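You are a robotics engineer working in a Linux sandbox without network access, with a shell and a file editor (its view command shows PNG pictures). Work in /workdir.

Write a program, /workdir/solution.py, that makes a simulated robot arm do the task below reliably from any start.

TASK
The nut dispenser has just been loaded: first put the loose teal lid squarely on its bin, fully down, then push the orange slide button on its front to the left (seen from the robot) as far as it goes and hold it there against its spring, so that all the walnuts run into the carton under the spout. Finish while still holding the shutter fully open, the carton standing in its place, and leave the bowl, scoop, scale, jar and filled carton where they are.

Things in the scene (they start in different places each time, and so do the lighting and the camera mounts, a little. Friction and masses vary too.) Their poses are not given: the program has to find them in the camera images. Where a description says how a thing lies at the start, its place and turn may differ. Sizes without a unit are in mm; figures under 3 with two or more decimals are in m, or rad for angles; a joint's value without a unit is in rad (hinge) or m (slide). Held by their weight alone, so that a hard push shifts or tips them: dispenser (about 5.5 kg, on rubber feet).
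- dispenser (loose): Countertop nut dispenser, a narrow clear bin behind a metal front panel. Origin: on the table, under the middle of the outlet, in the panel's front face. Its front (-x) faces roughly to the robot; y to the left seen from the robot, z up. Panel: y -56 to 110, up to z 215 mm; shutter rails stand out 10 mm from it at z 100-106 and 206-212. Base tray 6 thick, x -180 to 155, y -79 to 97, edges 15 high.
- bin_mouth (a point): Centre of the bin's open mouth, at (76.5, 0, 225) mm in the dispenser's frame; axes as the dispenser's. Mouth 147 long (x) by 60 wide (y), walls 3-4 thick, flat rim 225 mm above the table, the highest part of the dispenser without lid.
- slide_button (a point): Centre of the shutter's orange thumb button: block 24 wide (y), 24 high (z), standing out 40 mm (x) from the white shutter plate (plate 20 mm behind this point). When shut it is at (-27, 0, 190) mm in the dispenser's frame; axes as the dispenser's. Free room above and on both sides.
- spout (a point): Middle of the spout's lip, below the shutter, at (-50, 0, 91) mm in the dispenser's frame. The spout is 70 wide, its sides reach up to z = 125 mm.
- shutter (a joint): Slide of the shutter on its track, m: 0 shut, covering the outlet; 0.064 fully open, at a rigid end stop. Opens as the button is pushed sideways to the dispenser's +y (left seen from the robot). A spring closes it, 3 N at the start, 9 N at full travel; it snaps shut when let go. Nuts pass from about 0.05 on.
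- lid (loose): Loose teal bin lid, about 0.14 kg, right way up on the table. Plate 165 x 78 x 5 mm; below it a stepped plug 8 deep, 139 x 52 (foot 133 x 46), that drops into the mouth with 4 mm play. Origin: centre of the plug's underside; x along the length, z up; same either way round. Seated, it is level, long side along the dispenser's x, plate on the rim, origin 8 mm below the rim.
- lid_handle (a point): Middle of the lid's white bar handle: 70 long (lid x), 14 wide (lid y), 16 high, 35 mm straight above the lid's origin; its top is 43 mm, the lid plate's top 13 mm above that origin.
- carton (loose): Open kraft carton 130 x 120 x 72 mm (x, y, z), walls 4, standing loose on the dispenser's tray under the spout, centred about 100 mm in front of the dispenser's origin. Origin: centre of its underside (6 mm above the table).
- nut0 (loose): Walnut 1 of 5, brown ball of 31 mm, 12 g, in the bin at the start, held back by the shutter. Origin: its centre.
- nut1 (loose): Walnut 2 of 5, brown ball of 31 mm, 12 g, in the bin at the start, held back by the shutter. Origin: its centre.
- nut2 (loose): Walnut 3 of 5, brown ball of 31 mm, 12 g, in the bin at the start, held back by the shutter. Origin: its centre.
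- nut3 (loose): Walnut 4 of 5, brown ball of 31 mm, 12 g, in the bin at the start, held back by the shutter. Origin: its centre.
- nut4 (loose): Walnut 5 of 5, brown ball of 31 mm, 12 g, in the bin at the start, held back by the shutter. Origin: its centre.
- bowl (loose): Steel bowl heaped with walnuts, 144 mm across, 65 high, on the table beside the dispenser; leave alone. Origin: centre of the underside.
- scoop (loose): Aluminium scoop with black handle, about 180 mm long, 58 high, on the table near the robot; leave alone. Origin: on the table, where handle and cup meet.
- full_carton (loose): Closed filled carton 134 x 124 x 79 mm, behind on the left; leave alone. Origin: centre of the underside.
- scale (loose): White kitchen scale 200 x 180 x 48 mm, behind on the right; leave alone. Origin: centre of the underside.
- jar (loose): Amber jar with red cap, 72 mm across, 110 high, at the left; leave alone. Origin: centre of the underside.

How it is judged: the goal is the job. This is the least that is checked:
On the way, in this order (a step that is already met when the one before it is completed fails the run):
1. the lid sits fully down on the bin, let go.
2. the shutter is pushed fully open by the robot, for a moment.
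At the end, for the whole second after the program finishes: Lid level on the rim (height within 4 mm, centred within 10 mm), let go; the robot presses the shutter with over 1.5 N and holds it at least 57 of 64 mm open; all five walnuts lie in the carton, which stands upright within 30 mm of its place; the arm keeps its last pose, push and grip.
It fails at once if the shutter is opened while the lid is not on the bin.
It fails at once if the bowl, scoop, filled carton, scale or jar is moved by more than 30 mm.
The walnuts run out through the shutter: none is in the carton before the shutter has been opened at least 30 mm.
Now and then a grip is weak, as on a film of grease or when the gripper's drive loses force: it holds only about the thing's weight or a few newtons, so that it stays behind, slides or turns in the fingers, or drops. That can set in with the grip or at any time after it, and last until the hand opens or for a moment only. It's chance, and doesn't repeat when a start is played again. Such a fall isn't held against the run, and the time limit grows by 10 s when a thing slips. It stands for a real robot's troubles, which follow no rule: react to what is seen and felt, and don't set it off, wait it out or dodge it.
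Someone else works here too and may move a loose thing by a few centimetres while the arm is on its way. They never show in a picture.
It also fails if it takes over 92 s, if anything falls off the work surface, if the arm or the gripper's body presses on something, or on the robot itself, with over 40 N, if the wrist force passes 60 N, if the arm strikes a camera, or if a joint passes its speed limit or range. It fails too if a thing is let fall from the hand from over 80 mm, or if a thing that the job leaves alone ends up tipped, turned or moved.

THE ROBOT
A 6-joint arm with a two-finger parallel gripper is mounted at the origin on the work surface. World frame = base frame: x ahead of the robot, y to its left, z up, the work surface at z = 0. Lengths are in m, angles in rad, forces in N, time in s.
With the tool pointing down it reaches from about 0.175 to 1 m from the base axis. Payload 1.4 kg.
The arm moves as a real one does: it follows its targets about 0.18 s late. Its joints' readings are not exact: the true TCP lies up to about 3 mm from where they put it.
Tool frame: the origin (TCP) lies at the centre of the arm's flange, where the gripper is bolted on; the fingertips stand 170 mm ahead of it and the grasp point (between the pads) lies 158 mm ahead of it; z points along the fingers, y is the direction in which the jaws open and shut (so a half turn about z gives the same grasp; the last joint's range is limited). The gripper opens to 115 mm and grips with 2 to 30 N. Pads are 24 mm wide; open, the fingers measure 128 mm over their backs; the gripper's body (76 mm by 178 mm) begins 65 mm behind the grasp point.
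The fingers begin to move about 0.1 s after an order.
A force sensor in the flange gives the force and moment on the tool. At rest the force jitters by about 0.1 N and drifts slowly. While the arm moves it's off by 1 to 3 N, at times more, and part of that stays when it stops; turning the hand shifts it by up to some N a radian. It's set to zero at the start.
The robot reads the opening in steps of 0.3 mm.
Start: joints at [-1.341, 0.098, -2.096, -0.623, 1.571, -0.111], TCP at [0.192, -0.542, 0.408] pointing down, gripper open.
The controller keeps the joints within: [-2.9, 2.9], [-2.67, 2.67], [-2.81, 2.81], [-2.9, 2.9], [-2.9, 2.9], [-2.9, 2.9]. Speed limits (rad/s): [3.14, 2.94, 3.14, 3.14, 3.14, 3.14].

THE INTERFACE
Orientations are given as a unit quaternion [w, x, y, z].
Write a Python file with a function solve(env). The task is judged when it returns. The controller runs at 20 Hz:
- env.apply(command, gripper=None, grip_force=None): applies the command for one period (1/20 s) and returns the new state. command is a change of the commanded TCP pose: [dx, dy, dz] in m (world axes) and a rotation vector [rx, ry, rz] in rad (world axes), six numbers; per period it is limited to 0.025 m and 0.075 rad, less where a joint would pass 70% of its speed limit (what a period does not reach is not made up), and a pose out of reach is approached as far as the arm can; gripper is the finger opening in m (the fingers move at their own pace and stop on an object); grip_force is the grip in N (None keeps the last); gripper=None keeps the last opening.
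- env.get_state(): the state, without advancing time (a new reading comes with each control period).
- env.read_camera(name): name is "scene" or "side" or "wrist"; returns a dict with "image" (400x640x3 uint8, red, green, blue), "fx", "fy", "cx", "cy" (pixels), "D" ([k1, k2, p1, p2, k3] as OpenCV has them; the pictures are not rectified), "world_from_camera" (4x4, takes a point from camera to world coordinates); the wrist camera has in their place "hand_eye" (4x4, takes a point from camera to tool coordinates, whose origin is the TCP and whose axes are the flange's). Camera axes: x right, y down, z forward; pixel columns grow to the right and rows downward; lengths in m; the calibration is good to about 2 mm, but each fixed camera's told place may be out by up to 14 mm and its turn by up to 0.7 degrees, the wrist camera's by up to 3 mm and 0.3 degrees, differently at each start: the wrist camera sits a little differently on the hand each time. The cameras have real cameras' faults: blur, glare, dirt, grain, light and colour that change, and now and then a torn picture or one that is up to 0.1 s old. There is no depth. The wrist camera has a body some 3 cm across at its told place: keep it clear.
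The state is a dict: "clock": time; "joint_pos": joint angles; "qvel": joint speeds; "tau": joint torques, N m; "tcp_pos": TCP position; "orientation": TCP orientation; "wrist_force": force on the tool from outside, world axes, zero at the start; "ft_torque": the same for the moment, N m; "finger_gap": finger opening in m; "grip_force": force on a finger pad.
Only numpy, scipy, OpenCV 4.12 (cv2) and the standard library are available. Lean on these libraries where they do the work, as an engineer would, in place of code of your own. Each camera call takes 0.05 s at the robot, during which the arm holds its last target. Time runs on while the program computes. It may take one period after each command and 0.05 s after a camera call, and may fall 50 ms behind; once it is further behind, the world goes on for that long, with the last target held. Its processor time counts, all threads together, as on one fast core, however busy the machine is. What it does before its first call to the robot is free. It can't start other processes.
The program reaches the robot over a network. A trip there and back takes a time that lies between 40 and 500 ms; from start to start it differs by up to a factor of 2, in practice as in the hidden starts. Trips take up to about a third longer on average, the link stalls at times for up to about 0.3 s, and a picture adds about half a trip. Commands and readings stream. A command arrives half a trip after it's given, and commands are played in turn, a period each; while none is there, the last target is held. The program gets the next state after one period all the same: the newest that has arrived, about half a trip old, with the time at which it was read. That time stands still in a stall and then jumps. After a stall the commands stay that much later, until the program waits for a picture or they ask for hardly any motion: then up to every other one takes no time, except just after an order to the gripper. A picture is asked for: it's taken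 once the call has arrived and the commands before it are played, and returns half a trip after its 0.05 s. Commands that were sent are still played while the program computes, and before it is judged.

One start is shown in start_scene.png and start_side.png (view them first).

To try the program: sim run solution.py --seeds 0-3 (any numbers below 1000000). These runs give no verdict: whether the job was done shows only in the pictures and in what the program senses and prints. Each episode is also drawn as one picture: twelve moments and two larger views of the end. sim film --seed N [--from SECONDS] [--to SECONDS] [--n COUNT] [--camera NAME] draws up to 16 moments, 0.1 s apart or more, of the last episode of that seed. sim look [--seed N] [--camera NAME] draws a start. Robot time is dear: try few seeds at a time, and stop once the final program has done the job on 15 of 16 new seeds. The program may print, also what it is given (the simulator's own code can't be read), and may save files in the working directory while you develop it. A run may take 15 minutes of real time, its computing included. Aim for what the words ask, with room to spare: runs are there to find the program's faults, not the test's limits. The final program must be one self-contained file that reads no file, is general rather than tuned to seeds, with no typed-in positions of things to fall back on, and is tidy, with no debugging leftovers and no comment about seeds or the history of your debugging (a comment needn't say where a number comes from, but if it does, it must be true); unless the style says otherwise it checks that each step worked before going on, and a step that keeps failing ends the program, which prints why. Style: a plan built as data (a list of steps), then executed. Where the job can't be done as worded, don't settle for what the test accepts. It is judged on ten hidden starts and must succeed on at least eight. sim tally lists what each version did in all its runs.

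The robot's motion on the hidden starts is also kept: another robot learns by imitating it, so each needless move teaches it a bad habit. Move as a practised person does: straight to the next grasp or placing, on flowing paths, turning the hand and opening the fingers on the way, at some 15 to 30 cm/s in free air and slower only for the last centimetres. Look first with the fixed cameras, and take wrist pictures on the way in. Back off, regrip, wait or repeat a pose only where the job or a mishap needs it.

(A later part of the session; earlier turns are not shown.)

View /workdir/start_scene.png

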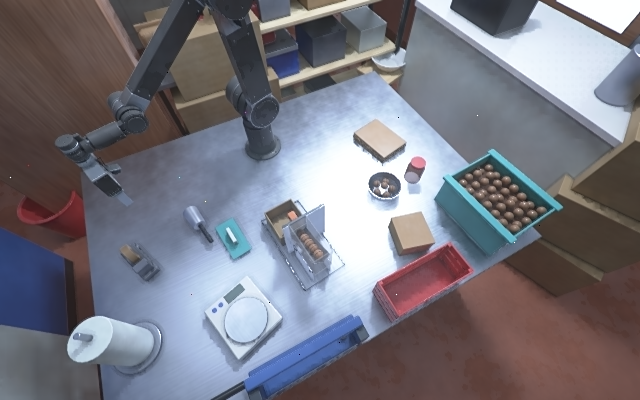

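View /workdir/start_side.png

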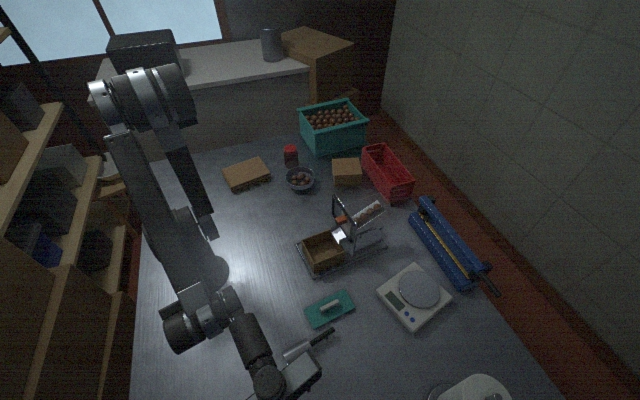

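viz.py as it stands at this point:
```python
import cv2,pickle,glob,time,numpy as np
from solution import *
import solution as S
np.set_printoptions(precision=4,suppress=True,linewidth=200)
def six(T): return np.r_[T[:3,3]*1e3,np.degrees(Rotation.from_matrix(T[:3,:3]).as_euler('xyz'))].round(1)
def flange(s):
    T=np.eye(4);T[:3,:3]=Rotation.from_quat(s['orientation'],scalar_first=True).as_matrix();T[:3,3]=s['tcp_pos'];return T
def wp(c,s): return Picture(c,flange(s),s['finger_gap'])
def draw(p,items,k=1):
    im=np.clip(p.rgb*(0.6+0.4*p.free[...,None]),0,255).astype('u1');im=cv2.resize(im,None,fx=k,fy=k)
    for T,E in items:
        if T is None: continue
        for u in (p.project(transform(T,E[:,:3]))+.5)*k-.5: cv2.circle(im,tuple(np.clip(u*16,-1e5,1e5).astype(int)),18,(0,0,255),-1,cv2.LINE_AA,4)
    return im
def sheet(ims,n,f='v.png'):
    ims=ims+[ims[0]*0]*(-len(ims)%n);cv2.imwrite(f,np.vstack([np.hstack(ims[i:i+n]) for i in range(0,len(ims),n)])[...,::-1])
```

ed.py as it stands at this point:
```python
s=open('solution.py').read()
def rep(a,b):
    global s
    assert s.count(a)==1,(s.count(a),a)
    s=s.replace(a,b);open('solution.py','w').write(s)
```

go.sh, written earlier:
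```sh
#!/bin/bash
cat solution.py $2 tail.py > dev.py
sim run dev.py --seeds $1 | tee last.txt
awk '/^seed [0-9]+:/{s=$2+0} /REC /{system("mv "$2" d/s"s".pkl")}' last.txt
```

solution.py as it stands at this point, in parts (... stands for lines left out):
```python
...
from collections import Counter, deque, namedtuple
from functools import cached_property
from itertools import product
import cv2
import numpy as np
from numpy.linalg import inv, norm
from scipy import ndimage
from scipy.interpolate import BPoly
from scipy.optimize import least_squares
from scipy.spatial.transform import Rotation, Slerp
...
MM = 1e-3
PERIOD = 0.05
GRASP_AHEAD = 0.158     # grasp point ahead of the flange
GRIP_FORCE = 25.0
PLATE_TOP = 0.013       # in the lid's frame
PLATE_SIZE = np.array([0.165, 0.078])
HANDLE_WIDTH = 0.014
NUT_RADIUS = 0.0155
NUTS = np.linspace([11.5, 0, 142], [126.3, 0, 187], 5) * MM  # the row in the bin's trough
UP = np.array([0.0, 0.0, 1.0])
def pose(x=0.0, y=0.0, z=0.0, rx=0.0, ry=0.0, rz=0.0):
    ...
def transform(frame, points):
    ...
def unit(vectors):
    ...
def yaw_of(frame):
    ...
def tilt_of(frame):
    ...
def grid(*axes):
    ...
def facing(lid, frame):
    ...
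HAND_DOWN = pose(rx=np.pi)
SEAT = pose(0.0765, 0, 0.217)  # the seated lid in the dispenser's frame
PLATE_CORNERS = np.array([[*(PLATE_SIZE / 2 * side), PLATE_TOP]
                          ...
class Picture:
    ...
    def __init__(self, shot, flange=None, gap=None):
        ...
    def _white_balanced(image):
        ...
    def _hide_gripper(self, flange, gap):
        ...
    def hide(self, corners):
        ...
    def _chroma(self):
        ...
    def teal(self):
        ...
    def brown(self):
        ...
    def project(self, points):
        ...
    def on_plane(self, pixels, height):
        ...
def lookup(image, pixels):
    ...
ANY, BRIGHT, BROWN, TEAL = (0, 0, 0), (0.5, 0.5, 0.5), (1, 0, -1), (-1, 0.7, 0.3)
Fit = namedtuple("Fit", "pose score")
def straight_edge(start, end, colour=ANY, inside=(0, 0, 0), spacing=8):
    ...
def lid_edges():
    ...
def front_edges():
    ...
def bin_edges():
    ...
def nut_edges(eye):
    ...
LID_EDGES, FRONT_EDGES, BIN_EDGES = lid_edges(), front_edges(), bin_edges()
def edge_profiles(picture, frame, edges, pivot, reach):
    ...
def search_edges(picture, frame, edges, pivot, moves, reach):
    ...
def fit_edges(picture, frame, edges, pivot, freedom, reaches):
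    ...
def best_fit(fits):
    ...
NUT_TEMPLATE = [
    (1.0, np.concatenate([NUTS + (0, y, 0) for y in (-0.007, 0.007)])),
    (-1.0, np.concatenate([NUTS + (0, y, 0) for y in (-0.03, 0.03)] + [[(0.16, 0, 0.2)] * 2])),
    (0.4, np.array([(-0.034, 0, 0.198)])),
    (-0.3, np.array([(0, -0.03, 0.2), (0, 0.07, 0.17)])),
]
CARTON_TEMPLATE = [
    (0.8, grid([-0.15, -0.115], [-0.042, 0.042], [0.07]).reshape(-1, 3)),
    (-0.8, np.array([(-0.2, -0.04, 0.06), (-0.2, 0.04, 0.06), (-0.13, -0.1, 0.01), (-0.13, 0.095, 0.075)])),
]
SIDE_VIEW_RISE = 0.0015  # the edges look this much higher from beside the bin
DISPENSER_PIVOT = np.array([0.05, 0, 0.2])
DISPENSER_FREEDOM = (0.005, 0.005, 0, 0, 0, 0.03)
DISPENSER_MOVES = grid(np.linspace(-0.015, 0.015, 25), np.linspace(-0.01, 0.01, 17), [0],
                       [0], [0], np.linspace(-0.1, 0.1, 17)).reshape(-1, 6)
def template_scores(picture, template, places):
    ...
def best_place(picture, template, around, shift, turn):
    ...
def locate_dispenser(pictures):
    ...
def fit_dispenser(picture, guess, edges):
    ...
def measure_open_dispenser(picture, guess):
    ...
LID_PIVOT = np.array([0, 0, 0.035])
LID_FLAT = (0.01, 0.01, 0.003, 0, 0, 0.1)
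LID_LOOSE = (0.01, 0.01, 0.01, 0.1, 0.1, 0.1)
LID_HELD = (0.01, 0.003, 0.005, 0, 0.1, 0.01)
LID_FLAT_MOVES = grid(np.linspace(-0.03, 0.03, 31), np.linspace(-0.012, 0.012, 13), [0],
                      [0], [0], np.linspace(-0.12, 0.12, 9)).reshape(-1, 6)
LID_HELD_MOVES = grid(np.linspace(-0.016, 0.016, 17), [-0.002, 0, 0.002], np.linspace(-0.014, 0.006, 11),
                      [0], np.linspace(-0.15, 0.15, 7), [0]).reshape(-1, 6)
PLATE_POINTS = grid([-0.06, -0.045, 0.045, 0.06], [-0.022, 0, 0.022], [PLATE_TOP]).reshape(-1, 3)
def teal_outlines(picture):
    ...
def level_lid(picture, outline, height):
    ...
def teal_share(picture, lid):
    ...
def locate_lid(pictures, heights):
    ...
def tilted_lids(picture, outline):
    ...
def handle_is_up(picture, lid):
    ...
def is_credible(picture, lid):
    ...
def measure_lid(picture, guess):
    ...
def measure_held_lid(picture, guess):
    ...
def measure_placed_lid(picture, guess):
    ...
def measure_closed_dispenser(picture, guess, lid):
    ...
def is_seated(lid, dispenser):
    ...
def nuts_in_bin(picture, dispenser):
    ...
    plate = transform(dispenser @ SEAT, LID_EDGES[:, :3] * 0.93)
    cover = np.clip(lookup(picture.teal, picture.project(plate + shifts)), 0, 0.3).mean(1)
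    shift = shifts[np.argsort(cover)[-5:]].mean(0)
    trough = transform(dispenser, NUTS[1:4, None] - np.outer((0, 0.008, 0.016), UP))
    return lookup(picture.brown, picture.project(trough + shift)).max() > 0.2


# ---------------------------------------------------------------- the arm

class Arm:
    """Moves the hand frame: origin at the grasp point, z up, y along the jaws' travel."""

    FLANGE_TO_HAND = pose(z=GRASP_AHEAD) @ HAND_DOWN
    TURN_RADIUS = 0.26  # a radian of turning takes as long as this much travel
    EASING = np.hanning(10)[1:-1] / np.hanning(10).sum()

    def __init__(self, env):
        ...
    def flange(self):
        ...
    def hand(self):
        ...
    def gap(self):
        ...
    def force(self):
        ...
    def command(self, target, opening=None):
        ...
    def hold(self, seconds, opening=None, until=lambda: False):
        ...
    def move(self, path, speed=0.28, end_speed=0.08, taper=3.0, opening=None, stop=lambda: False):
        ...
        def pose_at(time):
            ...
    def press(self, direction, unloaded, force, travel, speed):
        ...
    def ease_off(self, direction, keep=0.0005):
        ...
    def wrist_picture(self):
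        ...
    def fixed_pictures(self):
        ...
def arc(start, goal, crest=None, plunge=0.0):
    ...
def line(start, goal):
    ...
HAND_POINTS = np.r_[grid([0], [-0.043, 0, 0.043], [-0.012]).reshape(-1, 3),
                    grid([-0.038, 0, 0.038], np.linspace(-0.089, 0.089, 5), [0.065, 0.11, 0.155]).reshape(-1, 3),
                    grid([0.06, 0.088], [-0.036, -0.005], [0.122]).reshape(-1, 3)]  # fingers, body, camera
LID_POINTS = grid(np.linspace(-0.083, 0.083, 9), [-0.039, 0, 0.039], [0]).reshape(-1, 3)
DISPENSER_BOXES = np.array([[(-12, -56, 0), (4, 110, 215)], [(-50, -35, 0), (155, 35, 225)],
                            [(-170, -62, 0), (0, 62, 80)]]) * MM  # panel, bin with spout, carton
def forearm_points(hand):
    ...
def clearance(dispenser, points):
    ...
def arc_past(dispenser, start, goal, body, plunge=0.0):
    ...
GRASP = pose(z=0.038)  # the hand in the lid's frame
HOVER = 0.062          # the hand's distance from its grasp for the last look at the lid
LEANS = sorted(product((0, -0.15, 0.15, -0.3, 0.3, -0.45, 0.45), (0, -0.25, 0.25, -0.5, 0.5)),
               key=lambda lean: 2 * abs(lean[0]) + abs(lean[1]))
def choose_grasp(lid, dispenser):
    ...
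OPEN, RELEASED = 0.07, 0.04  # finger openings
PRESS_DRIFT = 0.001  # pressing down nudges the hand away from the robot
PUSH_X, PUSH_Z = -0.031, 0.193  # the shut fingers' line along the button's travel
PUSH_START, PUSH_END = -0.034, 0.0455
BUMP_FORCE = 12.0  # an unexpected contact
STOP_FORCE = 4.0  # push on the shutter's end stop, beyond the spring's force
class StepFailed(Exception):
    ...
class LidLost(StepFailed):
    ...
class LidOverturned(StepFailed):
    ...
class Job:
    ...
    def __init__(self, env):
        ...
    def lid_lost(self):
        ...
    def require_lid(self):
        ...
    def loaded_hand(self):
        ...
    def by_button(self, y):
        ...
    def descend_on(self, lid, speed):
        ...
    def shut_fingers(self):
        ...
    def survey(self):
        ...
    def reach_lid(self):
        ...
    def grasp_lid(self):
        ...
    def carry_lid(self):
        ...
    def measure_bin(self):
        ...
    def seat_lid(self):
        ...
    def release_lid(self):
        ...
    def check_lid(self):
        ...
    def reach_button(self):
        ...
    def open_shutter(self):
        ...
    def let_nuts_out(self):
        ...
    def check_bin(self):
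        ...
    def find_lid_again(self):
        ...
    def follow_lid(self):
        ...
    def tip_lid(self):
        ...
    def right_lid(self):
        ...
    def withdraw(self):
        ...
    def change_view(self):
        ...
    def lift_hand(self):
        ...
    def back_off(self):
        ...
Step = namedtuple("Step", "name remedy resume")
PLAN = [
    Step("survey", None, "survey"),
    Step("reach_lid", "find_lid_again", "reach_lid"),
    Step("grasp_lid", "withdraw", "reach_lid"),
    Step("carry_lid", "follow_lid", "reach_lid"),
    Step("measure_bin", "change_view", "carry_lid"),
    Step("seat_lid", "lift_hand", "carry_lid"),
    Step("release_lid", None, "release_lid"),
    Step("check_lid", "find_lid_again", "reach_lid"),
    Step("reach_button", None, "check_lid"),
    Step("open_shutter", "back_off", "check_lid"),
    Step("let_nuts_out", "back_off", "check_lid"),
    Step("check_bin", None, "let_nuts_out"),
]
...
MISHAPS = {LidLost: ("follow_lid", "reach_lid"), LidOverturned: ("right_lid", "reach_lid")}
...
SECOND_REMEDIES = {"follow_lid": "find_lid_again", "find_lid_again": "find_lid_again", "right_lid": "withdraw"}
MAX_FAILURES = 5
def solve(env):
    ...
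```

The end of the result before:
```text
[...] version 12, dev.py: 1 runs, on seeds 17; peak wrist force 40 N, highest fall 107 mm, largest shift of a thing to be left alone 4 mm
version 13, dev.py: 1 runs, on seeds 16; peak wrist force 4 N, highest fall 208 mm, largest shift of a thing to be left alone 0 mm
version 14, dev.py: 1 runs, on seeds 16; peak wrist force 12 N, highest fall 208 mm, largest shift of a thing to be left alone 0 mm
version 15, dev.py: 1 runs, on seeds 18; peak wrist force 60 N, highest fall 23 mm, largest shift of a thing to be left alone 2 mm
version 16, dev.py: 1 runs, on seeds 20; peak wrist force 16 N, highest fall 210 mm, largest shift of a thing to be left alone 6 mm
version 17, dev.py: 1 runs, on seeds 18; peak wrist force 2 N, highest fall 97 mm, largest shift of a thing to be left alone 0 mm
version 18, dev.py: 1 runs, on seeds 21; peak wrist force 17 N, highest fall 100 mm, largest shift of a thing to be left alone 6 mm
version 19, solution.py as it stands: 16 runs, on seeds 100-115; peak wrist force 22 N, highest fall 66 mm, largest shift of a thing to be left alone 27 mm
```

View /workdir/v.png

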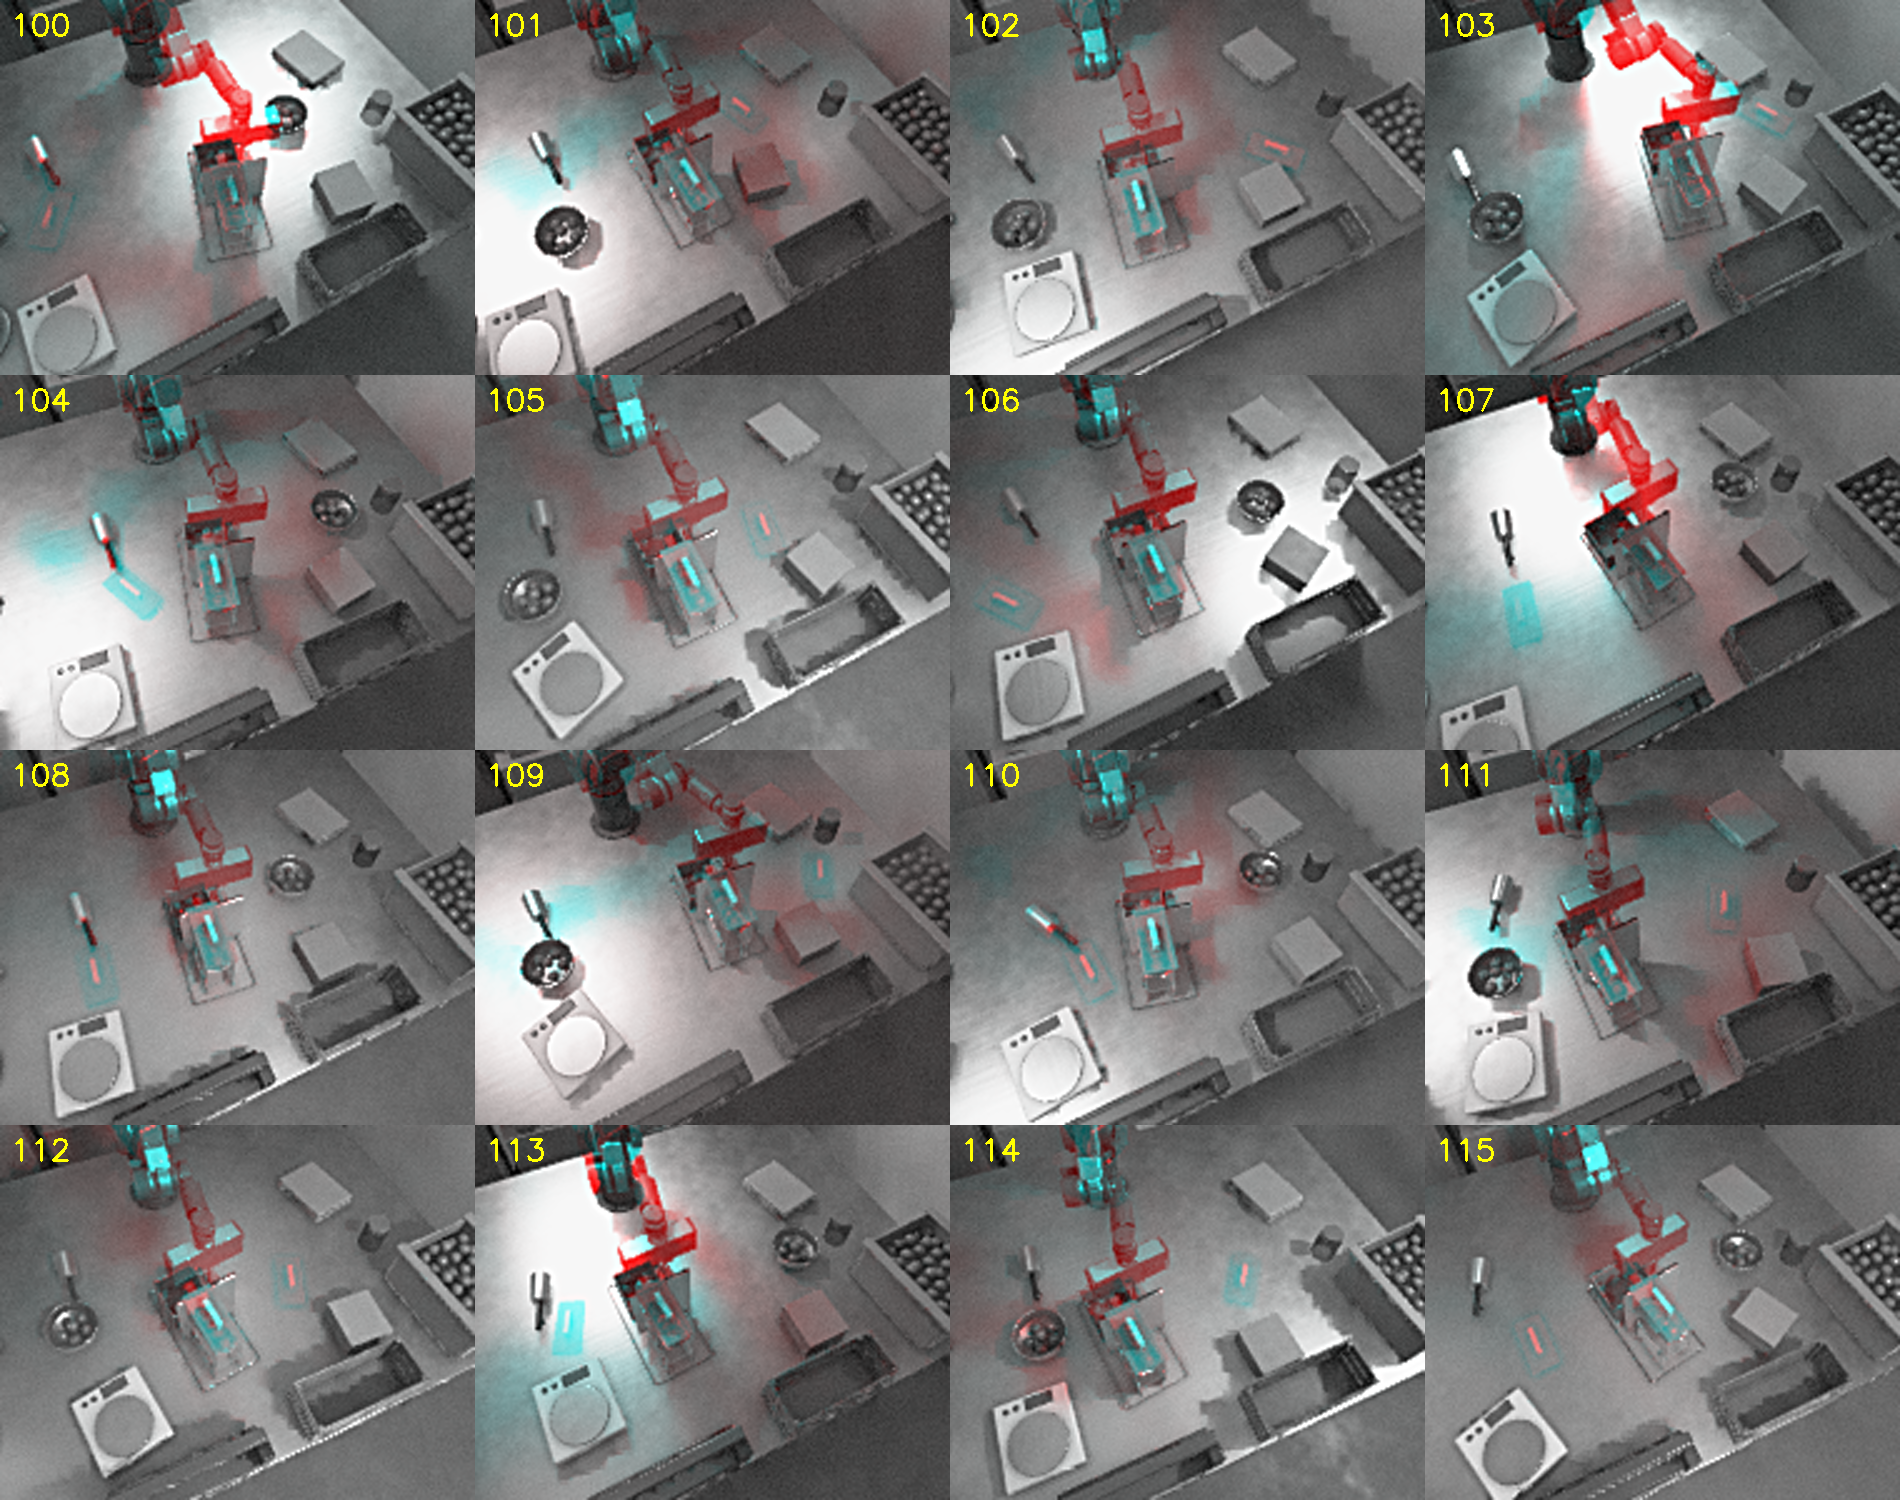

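```bash
cd /workdir; for s in 100 104 108 110; do f=$(sim film --seed $s --from 2.9 --to 6.4 --n 8 --camera wrist | grep -o '/workdir.*png'); mv $f w$s.png; done; python3 -c "
import cv2,numpy as np
ims=[cv2.imread(f'w{s}.png') for s in (100,104,108,110)];print([i.shape for i in ims]);cv2.imwrite('v.png',np.vstack(ims))"; f=$(sim film --seed 110 --from 0 --to 7 --n 16 --camera side | grep -o '/workdir.*png'); mv $f v2.png
```

View /workdir/v.png

View /workdir/v2.png

```text
[(900, 1200, 3), (900, 1200, 3), (900, 1200, 3), (900, 1200, 3)]
```

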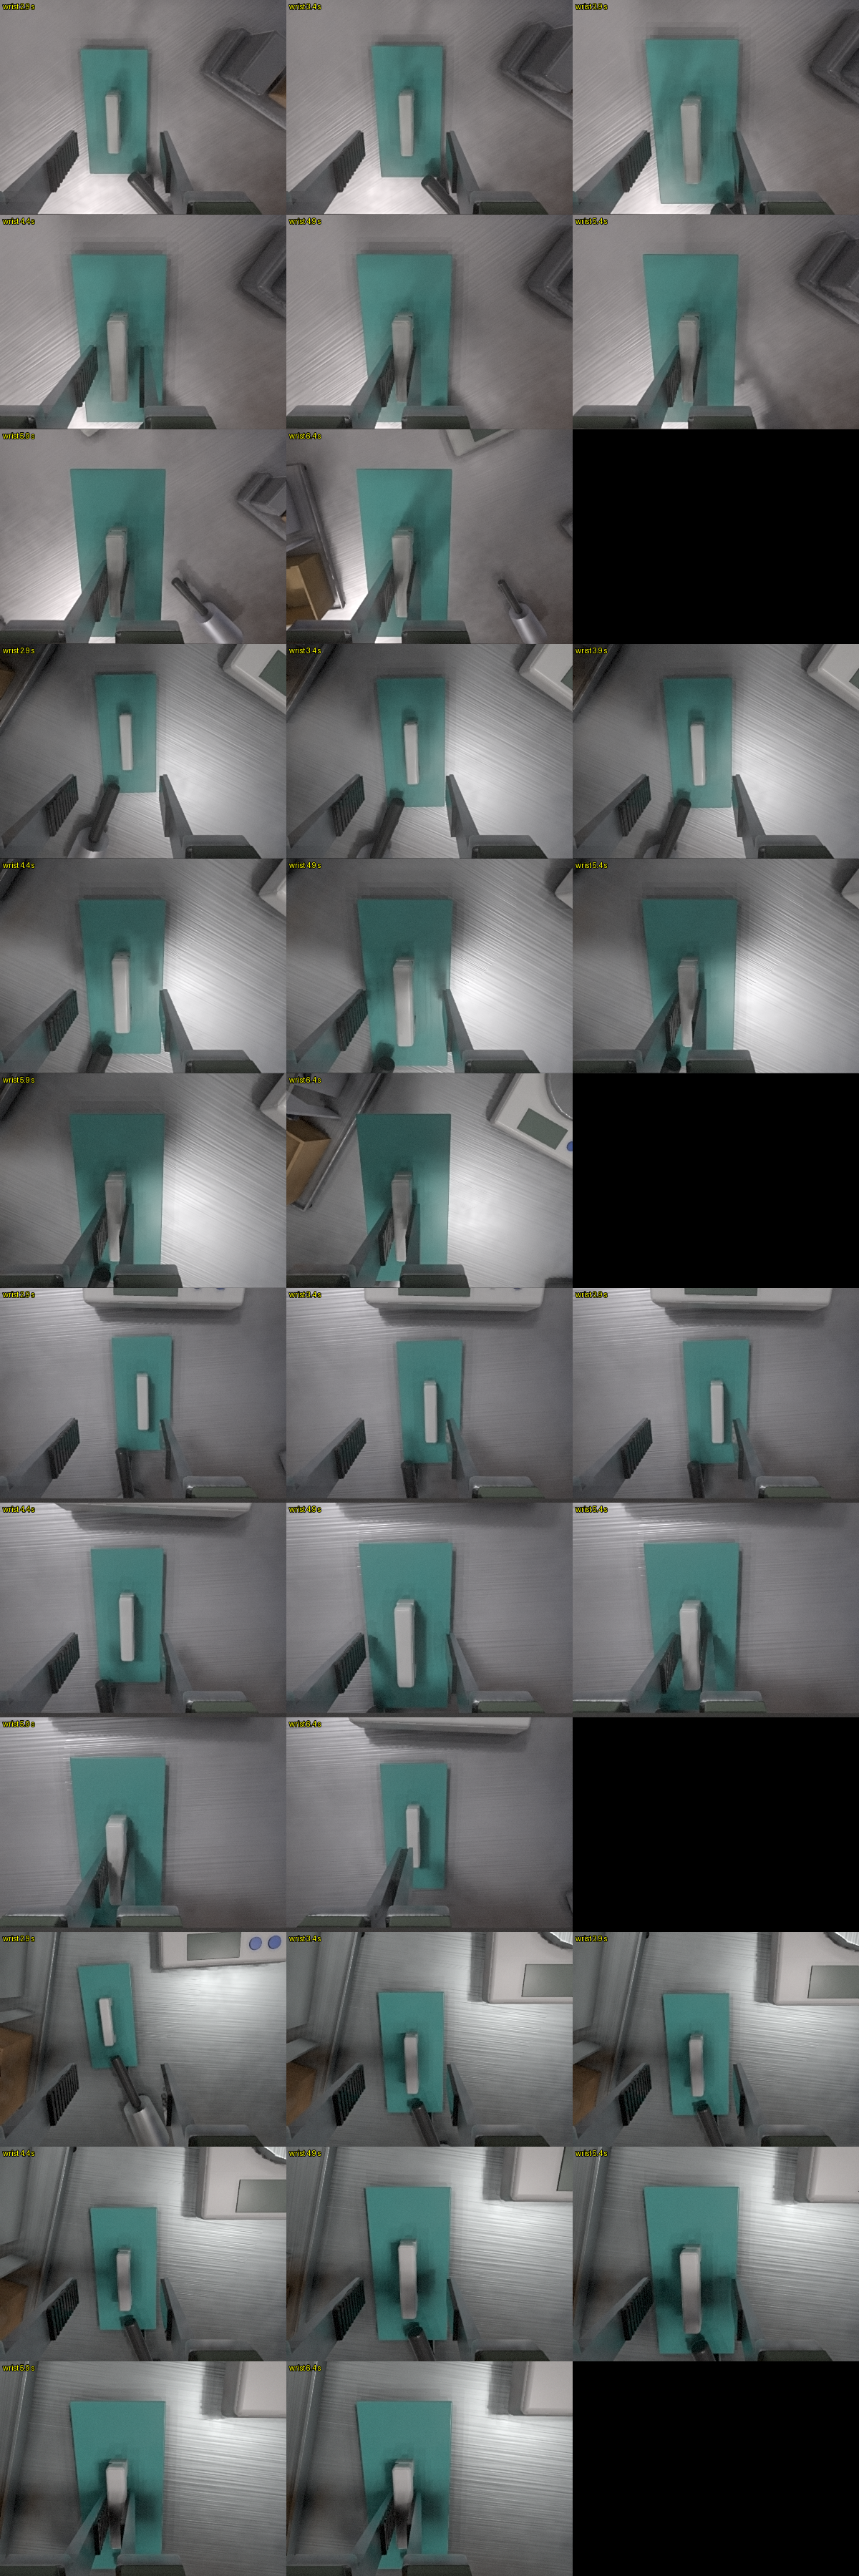

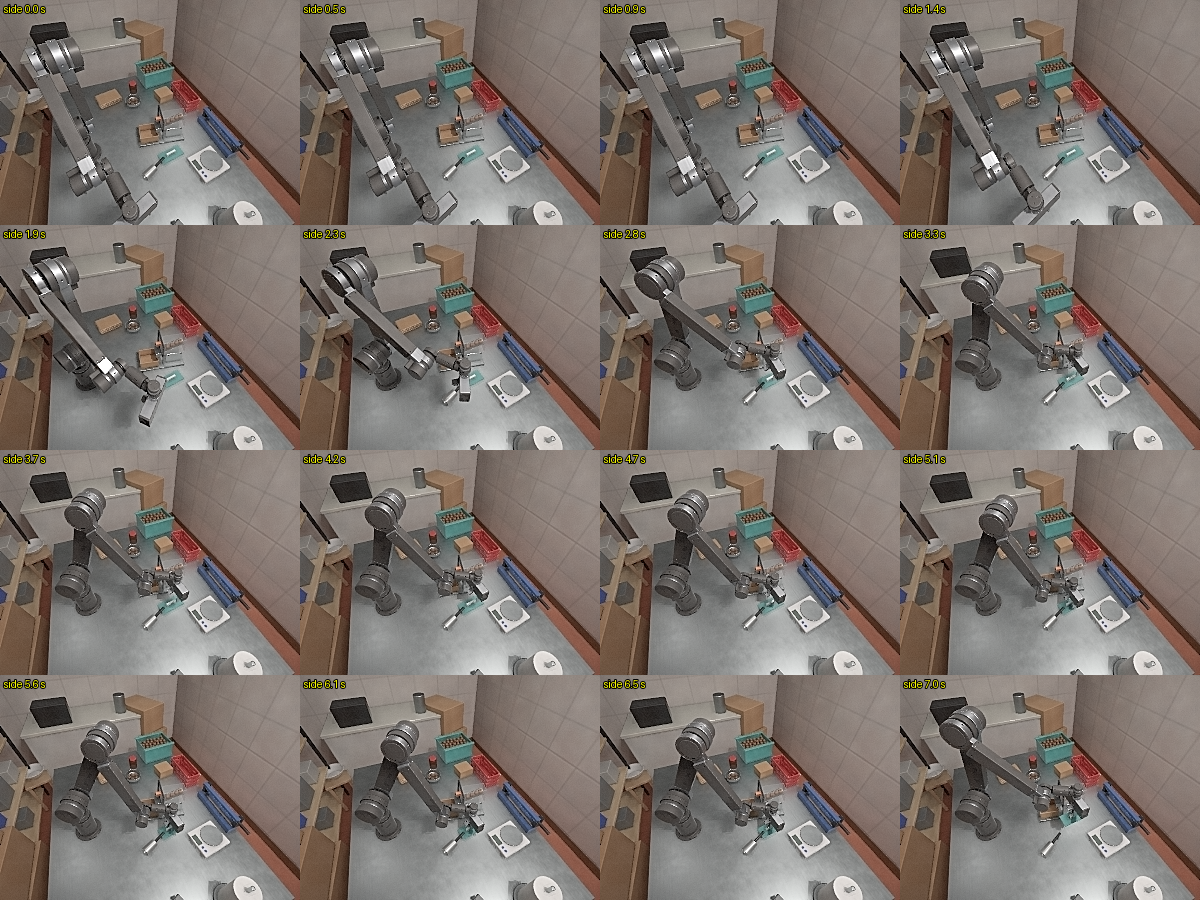

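```bash
cd /workdir; echo "PLAN=PLAN[:2]" > short.py; for s in 100 104 108 110; do ./go.sh $s short.py | grep -e measure_lid -e 'seed.*ran'; done; cat > t8.py <<'E'
from viz import *
def top(p,L,z,sc=2):
    g=grid(np.arange(.12,-.24,-.002/sc),np.arange(.12,-.12,-.002/sc),[z])[:,:,0];u=p.project(transform(L,g)).astype('f4')
    return (255*(np.clip(cv2.remap(p.rgb,u,None,1),0,255)/255)**.7).astype('u1')
if __name__=='__main__':
  ims=[]
  for s in (100,104,108,110,2,8,13,21):
    r=pickle.load(open(f'd/s{s}.pkl','rb'));P=r['pics'];L=facing(r['steps'][1][2],np.eye(4))
    ims.append(np.vstack([top(p,L,.03) for p in (wp(*P[2][2:]),Picture(P[0][2]),Picture(P[1][2]))]))
  sheet(ims,8)
  o=[pickle.load(open(f,'rb')) for f in sorted(glob.glob('d/p0_*'))]
  for k,pts in enumerate([[((176,213),(1077,502)),((118,163),(995,572)),((62,112),(925,630)),((140,308),(1203,520))],[((155,893),(1143,1170)),((107,825),(1050,1215)),((58,768),(955,1258))]]):
    A,B=Picture(o[k]['scene'][0]),Picture(o[k]['side'][0])
    for a,b in pts: print(least_squares(lambda X:np.r_[A.project(X)-(189.6+a[0]/4,159.6+a[1]%640/4),B.project(X)-(239.6+(b[0]-800)/4,179.6+b[1]%640/4)],[.3,-.3,0]).x)
  log,P=pickle.load(open('d/p1.pkl','rb'));A,B=wp(*P[11][1:]),wp(*P[12][1:])
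  cv2.imwrite('v2.png',cv2.resize(np.hstack([A.rgb[270:400,430:600],B.rgb[270:400,470:640]]),None,fx=5,fy=5,interpolation=2)[...,::-1])
  print(least_squares(lambda X:np.r_[A.project(X)-(471,321),B.project(X)-(549,288)],[.3,-.3,0]).x)
E
python3 t8.py
```

View /workdir/v.png

View /workdir/v2.png

```text
seed 100: ran (4.18 s, 0.09 s of it while the program computed)
         measure_lid [ 402.  -438.6   -3.6    0.     0.   145.6] 0.96
seed 104: ran (4.91 s, 0.12 s of it while the program computed)
         measure_lid [ 494.1 -229.7   -2.5    0.     0.    28.8] 0.93
seed 108: ran (5.0 s, 0.14 s of it while the program computed)
         measure_lid [ 498.1 -352.6   -5.     0.     0.   177.1] 0.95
seed 110: ran (5.38 s, 0.16 s of it while the program computed)
         measure_lid [ 519.9 -214.4   -1.8    0.     0.     7.9] 0.92
[ 0.3171 -0.2604  0.0312]
[ 0.2348 -0.2958  0.0371]
[ 0.1708 -0.3298  0.0671]
[ 0.4105 -0.3198  0.0424]
[ 0.3761 -0.293   0.0054]
[ 0.2886 -0.3112  0.0217]
[ 0.2088 -0.3303  0.0419]
[ 0.2703 -0.296  -0.0261]
[ WARN:0@0.758] global loadsave.cpp:1063 imwrite_ Unsupported depth image for selected encoder is fallbacked to CV_8U.
```

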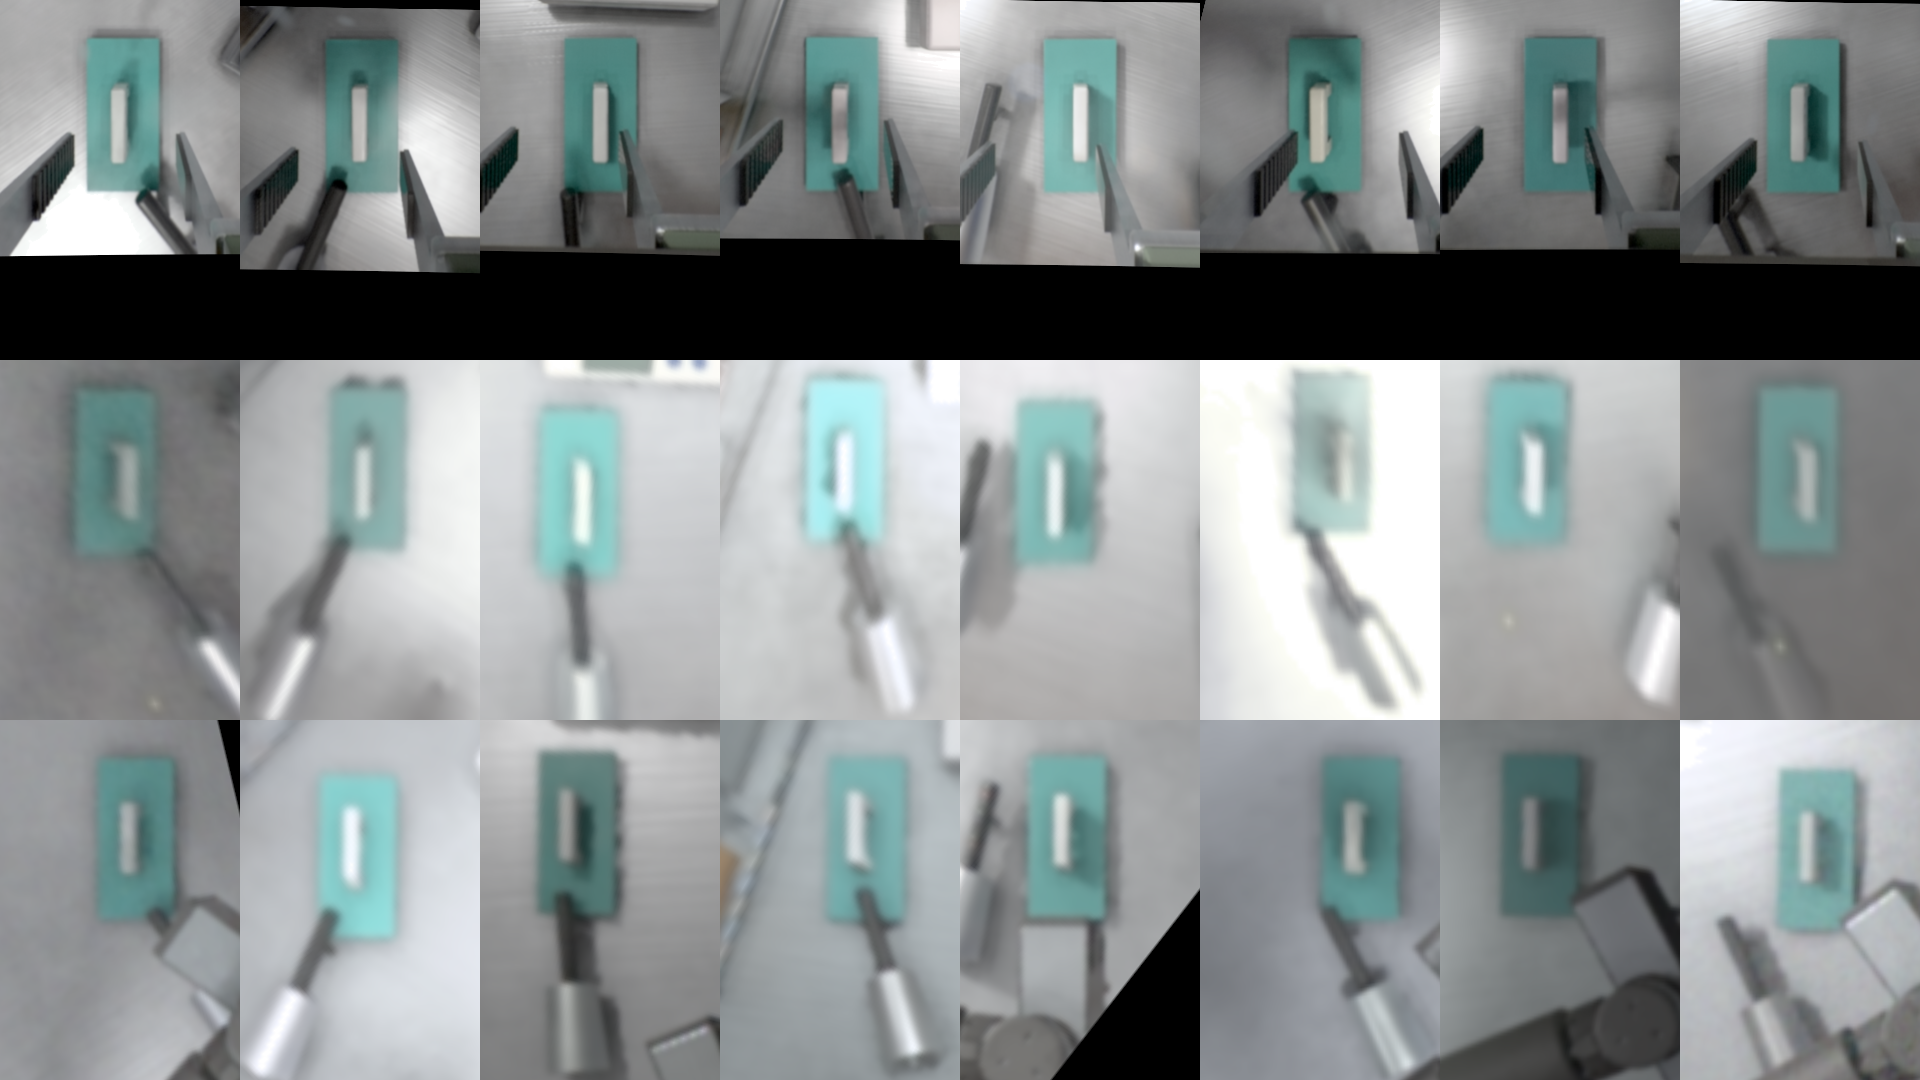

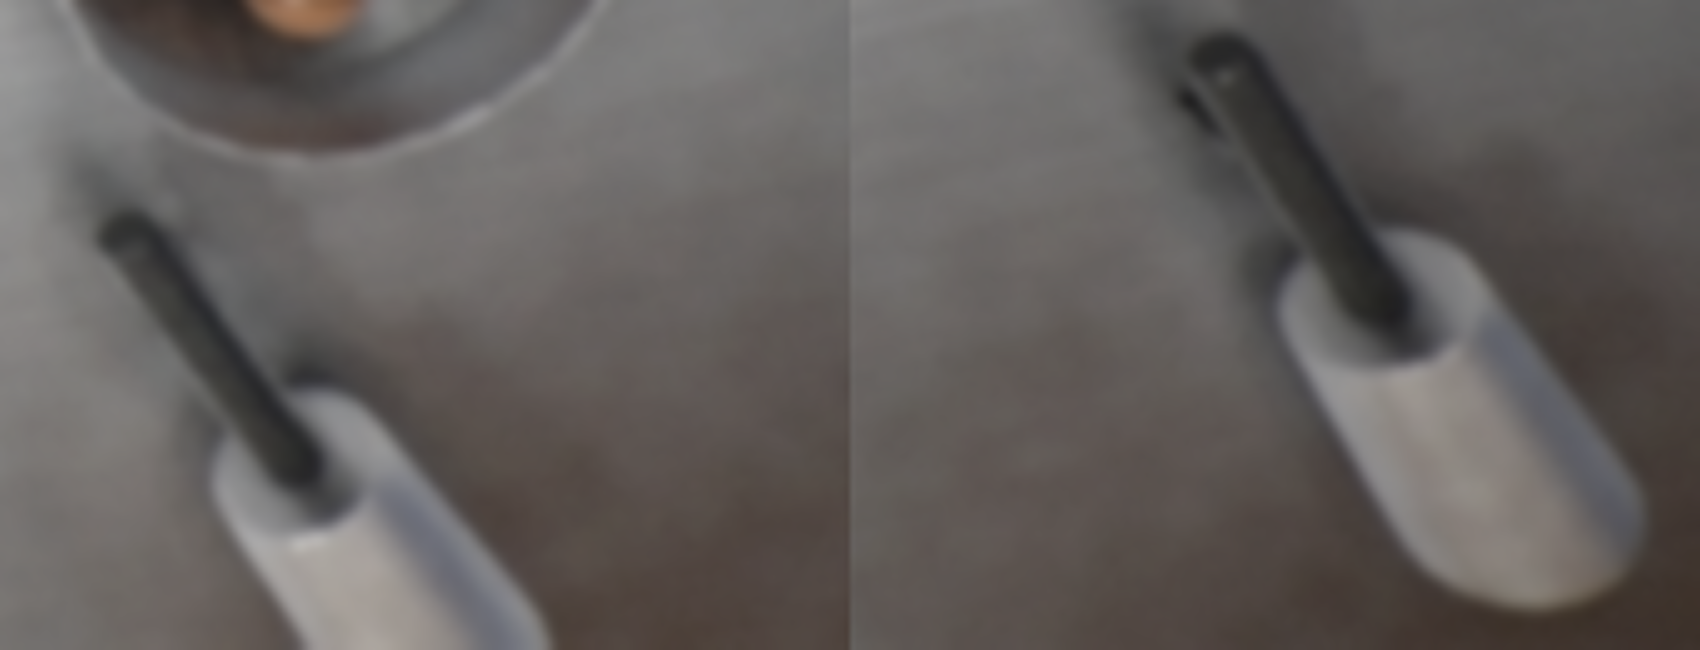

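```bash
cd /workdir; python3 - <<'E'
import ed
from ed import rep
rep('''

# ---------------------------------------------------------------- the arm
''','''

# ---------------------------------------------------------------- the scoop's overhang

SCOOP_AXIS, SCOOP_RADIUS = 0.029, 0.009  # height and radius of the scoop's handle


def find_scoop_handle(picture, lid):
    """The end of the scoop's black handle near the lid, as a pose in the lid's frame with x
    along the handle. The score is how much darker it is than its surroundings."""
    plane = grid(np.arange(-0.16, 0.16, 0.002), np.arange(-0.12, 0.12, 0.002), [SCOOP_AXIS])[:, :, 0]
    pixels = picture.project(transform(lid, plane))
    seen = lookup(picture.free, pixels).astype(np.float32)
    light = lookup(np.log(picture.rgb[..., 1] + 12) + np.clip(picture.teal, 0, 0.3), pixels)
    past_plate = (abs(plane[..., :2]) - PLATE_SIZE / 2).max(2)
    near = (past_plate < 0.02) & ((abs(plane[..., 0]) > 0.045) | (abs(plane[..., 1]) > 0.015))
    offsets = grid(*[np.linspace(-0.044, 0.044, 45)] * 2)

    def mean_light(patch):
        kernel = (patch / patch.sum()).astype(np.float32)
        share = cv2.filter2D(seen, -1, kernel)
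        return np.where(share > 0.4, cv2.filter2D(light * seen, -1, kernel) / np.maximum(share, 0.4), np.nan)

    fits = []
    for angle in np.linspace(0, 2 * np.pi, 24, endpoint=False):
        along, across = np.moveaxis(offsets @ pose(rz=angle)[:2, :2], 2, 0)
        beside, on_axis = (along > 0) & (along < 0.04), abs(across) < 0.008
        around = [beside & (abs(across - side) < 0.003) for side in (-0.015, 0.015)]
        around.append(on_axis & (abs(along + 0.008) < 0.006))
        contrast = np.min([mean_light(patch) for patch in around], 0) - mean_light(beside & on_axis)
        contrast = np.nan_to_num(contrast) * near
        fits.append(Fit(pose(*plane.reshape(-1, 3)[contrast.argmax()], rz=angle), contrast.max()))
    return best_fit(fits)


# ---------------------------------------------------------------- the arm
''')
E
cat > t9.py <<'E'
from t8 import *
import sys
ims=[]
for s in eval(sys.argv[1]):
    r=pickle.load(open(f'd/s{s}.pkl','rb'));P=r['pics'];L=facing(r['steps'][1][2],np.eye(4));p=wp(*P[2][2:]);p.teal
    t=time.process_time();f=find_scoop_handle(p,L);print(s,six(f.pose),round(f.score,2),round(time.process_time()-t,3),way_out(p,L) if 'way_out' in dir(S) else '')
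    im=top(p,L,.029)[:280].copy();u=[(int(120-q[1]*1e3),int(120-q[0]*1e3)) for q in transform(f.pose,np.array([[0,0,0],[.04,0,0]]))]
    cv2.line(im,*u,(255,0,0));cv2.circle(im,u[0],3,(255,255,0));cv2.putText(im,f'{s} {f.score:.2f}',(5,20),0,.6,(255,0,0),2);ims.append(im)
sheet(ims,8)
E
OMP_NUM_THREADS=1 python3 t9.py "[100,104,108,110,*range(1,19),20,21]"; python3 -c "
from viz import *
for s,t in {2:2.4,3:3.2,8:1.9,9:4.2,13:1.6,16:3.3,18:4.5,20:1.5}.items():
    r=pickle.load(open(f'd/s{s}.pkl','rb'));x=min(r['log'],key=lambda x:abs(x[3]['clock']-t));d=(flange(x[3])@Arm.FLANGE_TO_HAND-r['steps'][1][2])[:3,3];print(s,d,norm(d))"
```

View /workdir/v.png

```text
100 [-102.  -36.   29.    0.    0. -120.] 0.69 0.353 
104 [-60.  20.  29.   0.   0. 150.] 1.27 0.279 
108 [-78.  22.  29.   0.   0. 165.] 0.82 0.265 
110 [ -50.   -2.   29.    0.    0. -165.] 0.67 0.261 
1 [ 62.   4.  29.   0.   0. 180.] 0.36 0.33 
2 [  46.    0.   29.    0.    0. -150.] 0.23 0.352 
3 [-32. -16.  29.   0.   0.   0.] 0.61 0.269 
4 [-20. -16.  29.   0.   0.  15.] 0.33 0.252 
5 [ 86.  38.  29.   0.   0. -75.] 0.62 0.297 
6 [ 18.  34.  29.   0.   0. 105.] 0.62 0.289 
7 [ 28. -20.  29.   0.   0. 165.] 0.57 0.276 
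8 [ -74.   -2.   29.    0.    0. -150.] 0.53 0.364 
9 [-24. -18.  29.   0.   0.  15.] 0.52 0.27 
10 [  52.   -2.   29.    0.    0. -165.] 0.46 0.28 
11 [-16.  18.  29.   0.   0. -15.] 0.25 0.304 
12 [ 38.  16.  29.   0.   0. 180.] 0.47 0.259 
13 [-28. -18.  29.   0.   0.   0.] 0.31 0.256 
14 [ 32.  16.  29.   0.   0. 180.] 0.48 0.257 
15 [ 32.  16.  29.   0.   0. 180.] 0.26 0.253 
16 [-24.  18.  29.   0.   0.   0.] 0.49 0.319 
17 [-26. -20.  29.   0.   0.  15.] 0.71 0.32 
18 [-16. -16.  29.   0.   0.  15.] 0.36 0.419 
20 [ -70.   10.   29.    0.    0. -165.] 0.71 0.411 
21 [-36. -20.  29.   0.   0.  15.] 0.68 0.427 
2 [-0.0625 -0.0153  0.2095] 0.21918325256032112
3 [-0.0195 -0.2468  0.207 ] 0.32270791109133085
8 [-0.0346 -0.0553  0.1817] 0.19307452531320948
9 [-0.0097 -0.0849  0.1751] 0.1948911773971341
13 [-0.0797 -0.0818  0.2396] 0.26544836166692587
16 [-0.0474 -0.1964  0.2053] 0.2880834380120891
18 [-0.0455 -0.1323  0.1824] 0.22987927051846518
20 [-0.1269 -0.1161  0.2406] 0.29577410641834595
```

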